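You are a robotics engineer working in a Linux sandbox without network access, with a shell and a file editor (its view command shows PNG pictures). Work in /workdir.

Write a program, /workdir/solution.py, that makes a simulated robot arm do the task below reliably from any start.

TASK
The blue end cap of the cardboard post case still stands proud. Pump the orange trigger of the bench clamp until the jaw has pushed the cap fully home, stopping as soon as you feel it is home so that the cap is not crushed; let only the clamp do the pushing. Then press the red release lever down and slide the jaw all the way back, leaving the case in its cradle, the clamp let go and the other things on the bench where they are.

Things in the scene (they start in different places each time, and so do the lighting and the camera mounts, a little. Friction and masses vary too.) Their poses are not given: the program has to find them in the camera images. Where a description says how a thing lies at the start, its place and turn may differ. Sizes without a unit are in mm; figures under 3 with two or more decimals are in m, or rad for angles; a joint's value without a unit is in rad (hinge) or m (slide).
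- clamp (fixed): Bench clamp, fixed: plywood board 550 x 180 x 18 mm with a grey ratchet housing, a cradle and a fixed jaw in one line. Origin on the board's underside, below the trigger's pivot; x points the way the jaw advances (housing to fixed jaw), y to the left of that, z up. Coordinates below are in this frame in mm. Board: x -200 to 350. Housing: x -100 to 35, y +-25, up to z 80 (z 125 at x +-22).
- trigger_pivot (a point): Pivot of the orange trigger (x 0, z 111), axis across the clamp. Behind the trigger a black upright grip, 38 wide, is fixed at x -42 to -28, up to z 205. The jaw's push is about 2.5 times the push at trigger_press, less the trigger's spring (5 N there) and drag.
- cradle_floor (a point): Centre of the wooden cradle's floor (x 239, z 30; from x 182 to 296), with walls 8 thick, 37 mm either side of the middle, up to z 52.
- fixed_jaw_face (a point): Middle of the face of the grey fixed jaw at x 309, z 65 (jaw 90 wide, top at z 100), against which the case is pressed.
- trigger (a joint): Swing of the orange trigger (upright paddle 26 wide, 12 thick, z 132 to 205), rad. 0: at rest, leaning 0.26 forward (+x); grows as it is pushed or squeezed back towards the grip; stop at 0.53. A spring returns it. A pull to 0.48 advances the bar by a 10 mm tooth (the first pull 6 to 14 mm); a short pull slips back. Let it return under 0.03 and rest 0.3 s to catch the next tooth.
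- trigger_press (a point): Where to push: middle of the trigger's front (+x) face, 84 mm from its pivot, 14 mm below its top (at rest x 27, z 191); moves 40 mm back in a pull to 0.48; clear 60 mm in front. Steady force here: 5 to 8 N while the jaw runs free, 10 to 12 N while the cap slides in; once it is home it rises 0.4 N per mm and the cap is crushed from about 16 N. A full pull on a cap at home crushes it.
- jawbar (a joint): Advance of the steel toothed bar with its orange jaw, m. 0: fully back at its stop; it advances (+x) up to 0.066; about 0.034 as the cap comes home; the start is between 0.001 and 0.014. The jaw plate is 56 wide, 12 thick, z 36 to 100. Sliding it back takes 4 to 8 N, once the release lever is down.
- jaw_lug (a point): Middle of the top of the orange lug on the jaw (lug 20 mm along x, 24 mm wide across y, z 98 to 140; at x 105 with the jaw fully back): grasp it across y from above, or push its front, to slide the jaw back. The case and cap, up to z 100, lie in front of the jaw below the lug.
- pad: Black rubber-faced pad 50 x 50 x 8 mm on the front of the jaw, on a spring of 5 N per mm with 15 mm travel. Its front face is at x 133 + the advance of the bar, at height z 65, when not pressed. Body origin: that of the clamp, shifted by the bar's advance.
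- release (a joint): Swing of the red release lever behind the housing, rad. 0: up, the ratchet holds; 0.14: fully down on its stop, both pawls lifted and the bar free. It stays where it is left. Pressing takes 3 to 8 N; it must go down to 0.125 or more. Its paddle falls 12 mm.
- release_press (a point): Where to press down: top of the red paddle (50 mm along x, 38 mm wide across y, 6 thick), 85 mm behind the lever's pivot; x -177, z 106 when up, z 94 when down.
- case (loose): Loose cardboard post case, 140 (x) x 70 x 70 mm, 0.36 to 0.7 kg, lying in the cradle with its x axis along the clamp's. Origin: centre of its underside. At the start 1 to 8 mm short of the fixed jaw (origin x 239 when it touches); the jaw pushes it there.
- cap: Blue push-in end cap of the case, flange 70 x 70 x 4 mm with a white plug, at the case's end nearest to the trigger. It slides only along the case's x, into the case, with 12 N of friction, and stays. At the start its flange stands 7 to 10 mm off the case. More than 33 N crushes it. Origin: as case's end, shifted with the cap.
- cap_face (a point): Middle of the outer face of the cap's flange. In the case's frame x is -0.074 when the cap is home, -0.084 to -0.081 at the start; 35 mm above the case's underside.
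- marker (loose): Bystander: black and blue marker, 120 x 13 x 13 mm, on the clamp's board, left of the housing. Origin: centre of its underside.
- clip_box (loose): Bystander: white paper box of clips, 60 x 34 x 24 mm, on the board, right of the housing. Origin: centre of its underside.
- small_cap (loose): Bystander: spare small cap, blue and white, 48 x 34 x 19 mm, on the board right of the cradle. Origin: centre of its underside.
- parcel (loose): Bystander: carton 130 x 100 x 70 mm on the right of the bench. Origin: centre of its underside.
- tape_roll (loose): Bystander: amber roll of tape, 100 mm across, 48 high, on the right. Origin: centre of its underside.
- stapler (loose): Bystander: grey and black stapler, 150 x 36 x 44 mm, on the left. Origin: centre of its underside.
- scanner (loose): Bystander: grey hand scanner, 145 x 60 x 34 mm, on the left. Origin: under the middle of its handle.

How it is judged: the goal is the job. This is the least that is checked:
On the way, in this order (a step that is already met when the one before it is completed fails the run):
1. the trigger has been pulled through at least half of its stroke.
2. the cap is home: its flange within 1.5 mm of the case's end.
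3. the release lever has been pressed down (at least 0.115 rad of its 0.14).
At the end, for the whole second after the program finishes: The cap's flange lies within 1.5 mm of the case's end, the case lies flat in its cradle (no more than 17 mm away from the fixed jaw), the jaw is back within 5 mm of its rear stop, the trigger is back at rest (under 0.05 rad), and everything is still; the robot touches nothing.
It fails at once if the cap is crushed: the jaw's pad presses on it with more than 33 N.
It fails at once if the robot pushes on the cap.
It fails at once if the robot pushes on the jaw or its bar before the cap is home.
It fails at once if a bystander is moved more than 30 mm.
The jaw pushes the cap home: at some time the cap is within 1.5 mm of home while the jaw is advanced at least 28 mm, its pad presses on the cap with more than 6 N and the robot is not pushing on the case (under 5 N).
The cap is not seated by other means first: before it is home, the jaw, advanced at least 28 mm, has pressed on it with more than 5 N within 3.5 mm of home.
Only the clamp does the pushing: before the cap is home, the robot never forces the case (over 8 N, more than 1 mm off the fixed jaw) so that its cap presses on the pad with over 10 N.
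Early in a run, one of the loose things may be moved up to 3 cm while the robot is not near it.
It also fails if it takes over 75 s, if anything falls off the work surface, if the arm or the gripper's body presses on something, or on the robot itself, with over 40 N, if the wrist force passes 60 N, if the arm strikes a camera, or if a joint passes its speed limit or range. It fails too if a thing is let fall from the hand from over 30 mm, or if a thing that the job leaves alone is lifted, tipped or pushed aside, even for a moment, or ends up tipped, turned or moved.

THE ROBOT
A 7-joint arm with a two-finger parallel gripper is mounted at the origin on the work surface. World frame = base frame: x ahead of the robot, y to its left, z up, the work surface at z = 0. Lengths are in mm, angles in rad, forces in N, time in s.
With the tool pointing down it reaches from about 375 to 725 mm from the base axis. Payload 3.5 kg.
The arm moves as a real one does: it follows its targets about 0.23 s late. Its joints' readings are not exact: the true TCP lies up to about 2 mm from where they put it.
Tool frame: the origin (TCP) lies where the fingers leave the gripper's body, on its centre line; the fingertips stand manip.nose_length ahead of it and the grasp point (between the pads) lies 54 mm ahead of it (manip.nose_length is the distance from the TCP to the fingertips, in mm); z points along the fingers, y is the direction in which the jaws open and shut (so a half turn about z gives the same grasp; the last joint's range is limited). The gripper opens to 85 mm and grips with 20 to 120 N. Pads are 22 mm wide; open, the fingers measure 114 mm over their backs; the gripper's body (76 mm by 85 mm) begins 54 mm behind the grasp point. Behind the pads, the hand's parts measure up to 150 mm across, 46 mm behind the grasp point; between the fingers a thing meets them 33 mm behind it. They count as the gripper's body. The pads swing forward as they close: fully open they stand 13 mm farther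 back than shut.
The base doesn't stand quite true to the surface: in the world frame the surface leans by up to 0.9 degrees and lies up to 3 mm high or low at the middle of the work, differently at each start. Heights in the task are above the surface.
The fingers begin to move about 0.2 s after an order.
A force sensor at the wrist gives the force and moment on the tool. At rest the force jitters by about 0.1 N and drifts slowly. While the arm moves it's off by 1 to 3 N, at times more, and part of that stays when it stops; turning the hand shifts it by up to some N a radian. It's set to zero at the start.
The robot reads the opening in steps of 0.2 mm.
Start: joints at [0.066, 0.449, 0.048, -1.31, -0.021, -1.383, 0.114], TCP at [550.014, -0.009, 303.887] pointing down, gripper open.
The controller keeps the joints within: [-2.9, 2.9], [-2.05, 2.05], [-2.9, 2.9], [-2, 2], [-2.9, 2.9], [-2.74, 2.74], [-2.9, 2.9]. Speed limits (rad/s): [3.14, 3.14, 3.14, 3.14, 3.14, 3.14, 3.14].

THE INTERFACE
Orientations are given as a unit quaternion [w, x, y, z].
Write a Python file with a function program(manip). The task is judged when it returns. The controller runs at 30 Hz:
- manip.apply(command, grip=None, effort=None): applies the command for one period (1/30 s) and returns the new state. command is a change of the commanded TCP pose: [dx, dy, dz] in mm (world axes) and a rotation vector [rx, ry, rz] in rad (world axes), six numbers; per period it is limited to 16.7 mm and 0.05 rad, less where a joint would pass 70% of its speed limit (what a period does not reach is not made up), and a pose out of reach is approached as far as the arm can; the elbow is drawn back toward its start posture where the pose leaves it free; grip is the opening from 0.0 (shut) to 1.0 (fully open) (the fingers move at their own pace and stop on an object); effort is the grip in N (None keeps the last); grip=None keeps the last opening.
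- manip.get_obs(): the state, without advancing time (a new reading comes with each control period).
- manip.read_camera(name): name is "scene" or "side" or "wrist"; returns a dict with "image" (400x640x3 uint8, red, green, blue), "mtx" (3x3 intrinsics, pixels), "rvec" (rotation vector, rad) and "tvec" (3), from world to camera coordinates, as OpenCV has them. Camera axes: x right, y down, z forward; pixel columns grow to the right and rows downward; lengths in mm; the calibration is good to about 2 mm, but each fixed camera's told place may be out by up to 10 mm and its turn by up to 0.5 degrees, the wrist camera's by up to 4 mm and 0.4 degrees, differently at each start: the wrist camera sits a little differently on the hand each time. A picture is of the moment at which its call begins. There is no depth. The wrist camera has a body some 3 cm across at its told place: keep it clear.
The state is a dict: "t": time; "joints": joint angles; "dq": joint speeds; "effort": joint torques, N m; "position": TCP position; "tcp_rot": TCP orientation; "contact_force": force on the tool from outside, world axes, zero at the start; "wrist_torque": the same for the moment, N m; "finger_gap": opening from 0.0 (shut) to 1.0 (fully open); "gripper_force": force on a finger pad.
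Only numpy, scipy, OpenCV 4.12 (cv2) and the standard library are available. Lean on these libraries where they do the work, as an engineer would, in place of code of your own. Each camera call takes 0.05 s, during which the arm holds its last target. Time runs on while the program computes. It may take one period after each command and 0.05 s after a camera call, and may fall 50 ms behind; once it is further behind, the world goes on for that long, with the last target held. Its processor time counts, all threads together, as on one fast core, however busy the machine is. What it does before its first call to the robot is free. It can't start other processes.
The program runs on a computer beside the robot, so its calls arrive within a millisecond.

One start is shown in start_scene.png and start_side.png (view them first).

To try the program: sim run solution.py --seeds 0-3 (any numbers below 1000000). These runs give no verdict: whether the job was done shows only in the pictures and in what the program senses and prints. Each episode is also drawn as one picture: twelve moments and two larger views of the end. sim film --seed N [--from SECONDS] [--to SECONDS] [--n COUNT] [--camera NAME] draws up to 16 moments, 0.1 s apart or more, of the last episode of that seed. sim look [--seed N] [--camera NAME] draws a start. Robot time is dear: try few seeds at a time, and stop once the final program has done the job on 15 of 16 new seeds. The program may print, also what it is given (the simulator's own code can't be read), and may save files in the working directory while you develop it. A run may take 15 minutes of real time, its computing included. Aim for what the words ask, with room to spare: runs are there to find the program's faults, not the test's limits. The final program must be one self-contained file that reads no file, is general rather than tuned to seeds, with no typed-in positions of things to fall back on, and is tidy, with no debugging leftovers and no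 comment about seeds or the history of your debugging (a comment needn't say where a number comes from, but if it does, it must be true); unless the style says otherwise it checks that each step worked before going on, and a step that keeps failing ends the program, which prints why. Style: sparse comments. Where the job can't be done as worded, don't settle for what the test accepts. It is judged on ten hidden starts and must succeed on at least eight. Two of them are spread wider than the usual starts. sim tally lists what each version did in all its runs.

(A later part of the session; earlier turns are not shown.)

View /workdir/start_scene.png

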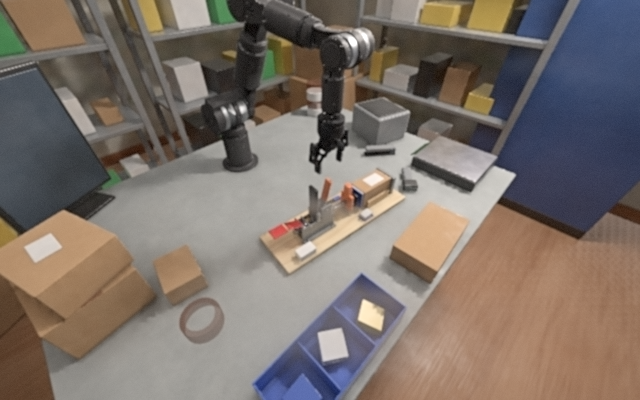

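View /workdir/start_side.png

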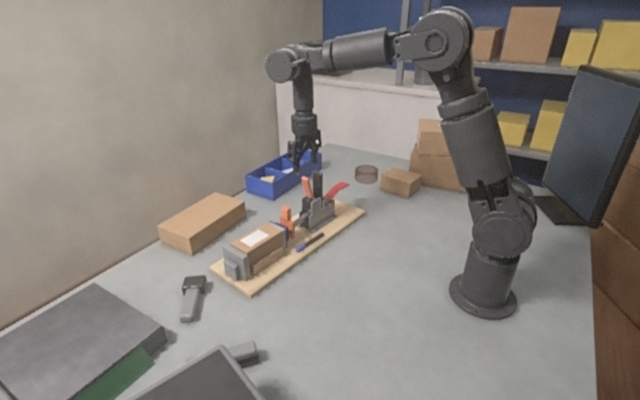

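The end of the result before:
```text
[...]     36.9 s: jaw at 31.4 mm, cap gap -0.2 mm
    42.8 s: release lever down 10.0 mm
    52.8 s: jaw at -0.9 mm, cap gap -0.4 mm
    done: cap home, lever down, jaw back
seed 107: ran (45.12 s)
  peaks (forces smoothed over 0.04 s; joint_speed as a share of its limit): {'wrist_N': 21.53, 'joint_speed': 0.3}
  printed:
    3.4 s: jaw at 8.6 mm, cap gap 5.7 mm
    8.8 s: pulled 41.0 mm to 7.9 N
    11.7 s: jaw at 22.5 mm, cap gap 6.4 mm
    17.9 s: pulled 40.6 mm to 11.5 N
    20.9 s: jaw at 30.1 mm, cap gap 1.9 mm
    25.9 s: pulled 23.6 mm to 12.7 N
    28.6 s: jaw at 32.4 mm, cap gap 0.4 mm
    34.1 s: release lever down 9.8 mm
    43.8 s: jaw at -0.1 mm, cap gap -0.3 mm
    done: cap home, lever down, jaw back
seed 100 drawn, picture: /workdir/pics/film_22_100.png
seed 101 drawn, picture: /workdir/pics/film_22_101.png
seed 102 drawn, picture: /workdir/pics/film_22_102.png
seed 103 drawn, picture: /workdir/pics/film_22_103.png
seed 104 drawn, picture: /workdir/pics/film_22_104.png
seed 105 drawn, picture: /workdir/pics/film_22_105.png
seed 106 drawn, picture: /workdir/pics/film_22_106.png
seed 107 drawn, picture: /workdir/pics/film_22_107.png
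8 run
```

```bash
cd /workdir; sim run solution.py --seeds 7000-7007 | grep -v "pulled 4\|peaks_none"; sim tally; python3 -c "
import cv2,glob,numpy as np
f=sorted(glob.glob('pics/film_*_10[0-7].png'))+sorted(glob.glob('pics/film_*_700?.png'))
t=[]
for p in f:
    i=cv2.imread(p); t.append(np.hstack([cv2.resize(i[675:,:600],(300,225),interpolation=cv2.INTER_AREA),i[:225,:300],i[450:675,900:]]))
cv2.imwrite('m.png',np.hstack([np.vstack(t[:8]),np.vstack(t[8:])]))"
```

View /workdir/m.png

```text
seed 7000: ran (53.77 s)
  peaks (forces smoothed over 0.04 s; joint_speed as a share of its limit): {'wrist_N': 18.6, 'joint_speed': 0.29}
  printed:
    3.4 s: jaw at 6.8 mm, cap gap 6.0 mm
    11.6 s: jaw at 13.2 mm, cap gap 6.1 mm
    20.1 s: jaw at 22.9 mm, cap gap 6.5 mm
    29.4 s: jaw at 30.5 mm, cap gap 1.2 mm
    34.6 s: pulled 24.4 mm to 13.8 N
    37.3 s: jaw at 31.9 mm, cap gap 0.4 mm
    42.6 s: release lever down 9.7 mm
    52.4 s: jaw at -0.3 mm, cap gap -0.2 mm
    done: cap home, lever down, jaw back
seed 7001: ran (53.87 s)
  peaks (forces smoothed over 0.04 s; joint_speed as a share of its limit): {'wrist_N': 19.97, 'joint_speed': 0.29}
  printed:
    3.3 s: jaw at 5.3 mm, cap gap 8.5 mm
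    11.5 s: jaw at 12.9 mm, cap gap 8.7 mm
    19.9 s: jaw at 22.3 mm, cap gap 8.8 mm
    29.6 s: jaw at 30.1 mm, cap gap 1.6 mm
    34.6 s: pulled 22.8 mm to 12.5 N
    37.3 s: jaw at 32.2 mm, cap gap 0.1 mm
    42.7 s: release lever down 9.9 mm
    52.5 s: jaw at -0.2 mm, cap gap -0.1 mm
    done: cap home, lever down, jaw back
seed 7002: ran (53.73 s)
  peaks (forces smoothed over 0.04 s; joint_speed as a share of its limit): {'wrist_N': 21.31, 'joint_speed': 0.33}
  printed:
    3.5 s: jaw at 1.3 mm, cap gap 8.2 mm
    11.8 s: jaw at 12.5 mm, cap gap 8.7 mm
    20.2 s: jaw at 22.0 mm, cap gap 8.6 mm
    29.9 s: jaw at 30.2 mm, cap gap 0.8 mm
    34.7 s: pulled 22.9 mm to 12.4 N
    37.4 s: jaw at 31.8 mm, cap gap -0.0 mm
    42.8 s: release lever down 9.8 mm
    52.4 s: jaw at -0.4 mm, cap gap -0.3 mm
    done: cap home, lever down, jaw back
seed 7003: ran (45.85 s)
  peaks (forces smoothed over 0.04 s; joint_speed as a share of its limit): {'wrist_N': 20.46, 'joint_speed': 0.28}
  printed:
    3.5 s: jaw at 11.1 mm, cap gap 7.9 mm
    11.8 s: jaw at 22.7 mm, cap gap 8.0 mm
    21.3 s: jaw at 30.4 mm, cap gap 1.6 mm
    26.4 s: pulled 23.4 mm to 12.3 N
    29.1 s: jaw at 32.5 mm, cap gap 0.3 mm
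    34.7 s: release lever down 9.6 mm
    44.5 s: jaw at -0.1 mm, cap gap -0.0 mm
    done: cap home, lever down, jaw back
seed 7004: ran (46.18 s)
  peaks (forces smoothed over 0.04 s; joint_speed as a share of its limit): {'wrist_N': 16.47, 'joint_speed': 0.22}
  printed:
    3.5 s: jaw at 12.0 mm, cap gap 6.8 mm
    11.8 s: jaw at 22.4 mm, cap gap 6.7 mm
    21.3 s: jaw at 29.8 mm, cap gap 1.6 mm
    26.3 s: pulled 23.0 mm to 11.9 N
    29.0 s: jaw at 32.0 mm, cap gap 0.2 mm
    34.7 s: release lever down 10.1 mm
    44.8 s: jaw at -0.5 mm, cap gap -0.0 mm
    done: cap home, lever down, jaw back
seed 7005: ran (54.0 s)
  peaks (forces smoothed over 0.04 s; joint_speed as a share of its limit): {'wrist_N': 18.53, 'joint_speed': 0.32}
  printed:
    3.4 s: jaw at 4.4 mm, cap gap 7.4 mm
    11.7 s: jaw at 12.5 mm, cap gap 7.9 mm
    20.1 s: jaw at 22.5 mm, cap gap 8.1 mm
    29.6 s: jaw at 30.1 mm, cap gap 1.3 mm
    34.5 s: pulled 22.8 mm to 12.2 N
    37.2 s: jaw at 32.0 mm, cap gap 0.2 mm
    42.9 s: release lever down 9.9 mm
    52.6 s: jaw at -0.4 mm, cap gap -0.3 mm
    done: cap home, lever down, jaw back
seed 7006: ran (54.43 s)
  peaks (forces smoothed over 0.04 s; joint_speed as a share of its limit): {'wrist_N': 18.3, 'joint_speed': 0.25}
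  printed:
    3.4 s: jaw at 4.8 mm, cap gap 6.5 mm
    11.5 s: jaw at 13.2 mm, cap gap 6.3 mm
    19.9 s: jaw at 22.1 mm, cap gap 6.6 mm
    29.2 s: jaw at 29.9 mm, cap gap 1.9 mm
    34.3 s: pulled 23.1 mm to 11.8 N
    37.0 s: jaw at 32.5 mm, cap gap 0.5 mm
    43.0 s: release lever down 9.9 mm
    53.1 s: jaw at 0.4 mm, cap gap -0.4 mm
    done: cap home, lever down, jaw back
seed 7007: ran (44.88 s)
  peaks (forces smoothed over 0.04 s; joint_speed as a share of its limit): {'wrist_N': 18.51, 'joint_speed': 0.31}
  printed:
    3.4 s: jaw at 9.3 mm, cap gap 6.0 mm
    11.7 s: jaw at 23.8 mm, cap gap 6.5 mm
    21.1 s: jaw at 31.4 mm, cap gap 1.1 mm
    26.0 s: pulled 24.1 mm to 14.0 N
    28.7 s: jaw at 32.8 mm, cap gap 0.4 mm
    34.1 s: release lever down 9.7 mm
    43.5 s: jaw at 0.3 mm, cap gap -0.0 mm
    done: cap home, lever down, jaw back
seed 7000 drawn, picture: /workdir/pics/film_30_7000.png
seed 7001 drawn, picture: /workdir/pics/film_30_7001.png
seed 7002 drawn, picture: /workdir/pics/film_30_7002.png
seed 7003 drawn, picture: /workdir/pics/film_30_7003.png
seed 7004 drawn, picture: /workdir/pics/film_30_7004.png
seed 7005 drawn, picture: /workdir/pics/film_30_7005.png
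seed 7006 drawn, picture: /workdir/pics/film_30_7006.png
seed 7007 drawn, picture: /workdir/pics/film_30_7007.png
8 run
version 1, probe.py: 3 runs, on seeds 1-3; peak wrist force 1 N, highest fall 0 mm, largest shift of a thing to be left alone 0 mm
version 2, e1.py: 3 runs, on seeds 1-3; peak wrist force 23 N, highest fall 0 mm, largest shift of a thing to be left alone 0 mm
version 3, dev.py: 4 runs, on seeds 1-4; peak wrist force 29 N, highest fall 0 mm, largest shift of a thing to be left alone 0 mm
version 4, dev.py: 4 runs, on seeds 4-7; peak wrist force 18 N, highest fall 0 mm, largest shift of a thing to be left alone 0 mm
version 5, solution.py as it stands: 16 runs, on seeds 100-107,7000-7007; peak wrist force 22 N, highest fall 0 mm, largest shift of a thing to be left alone 0 mm
```

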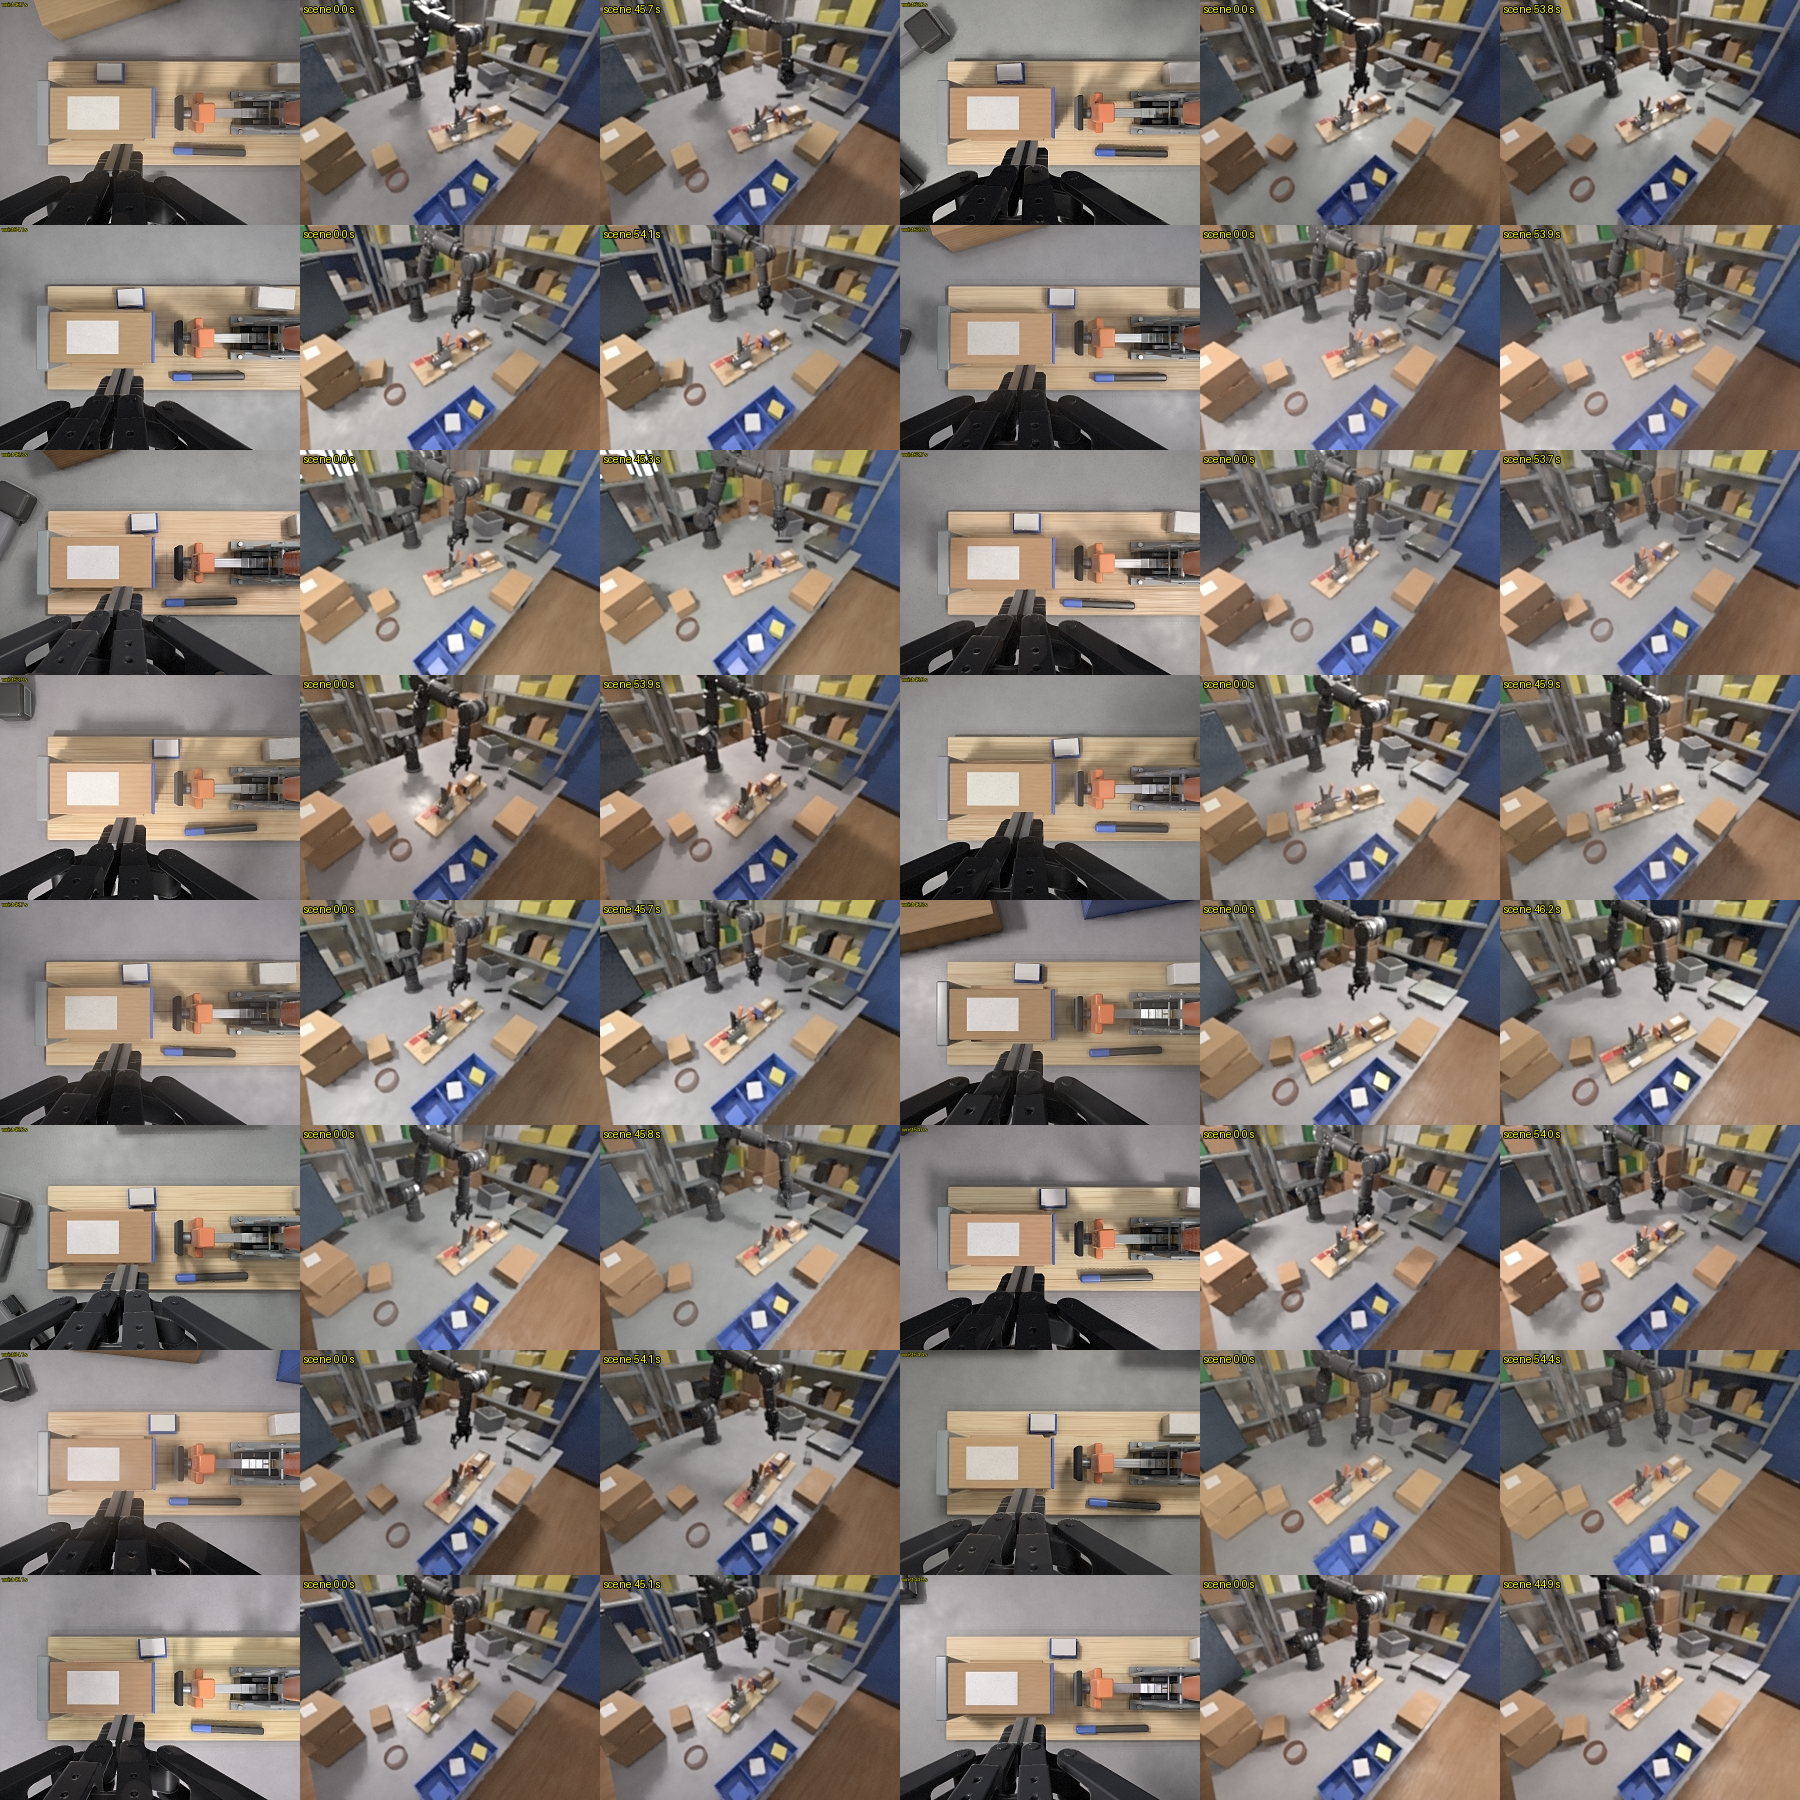

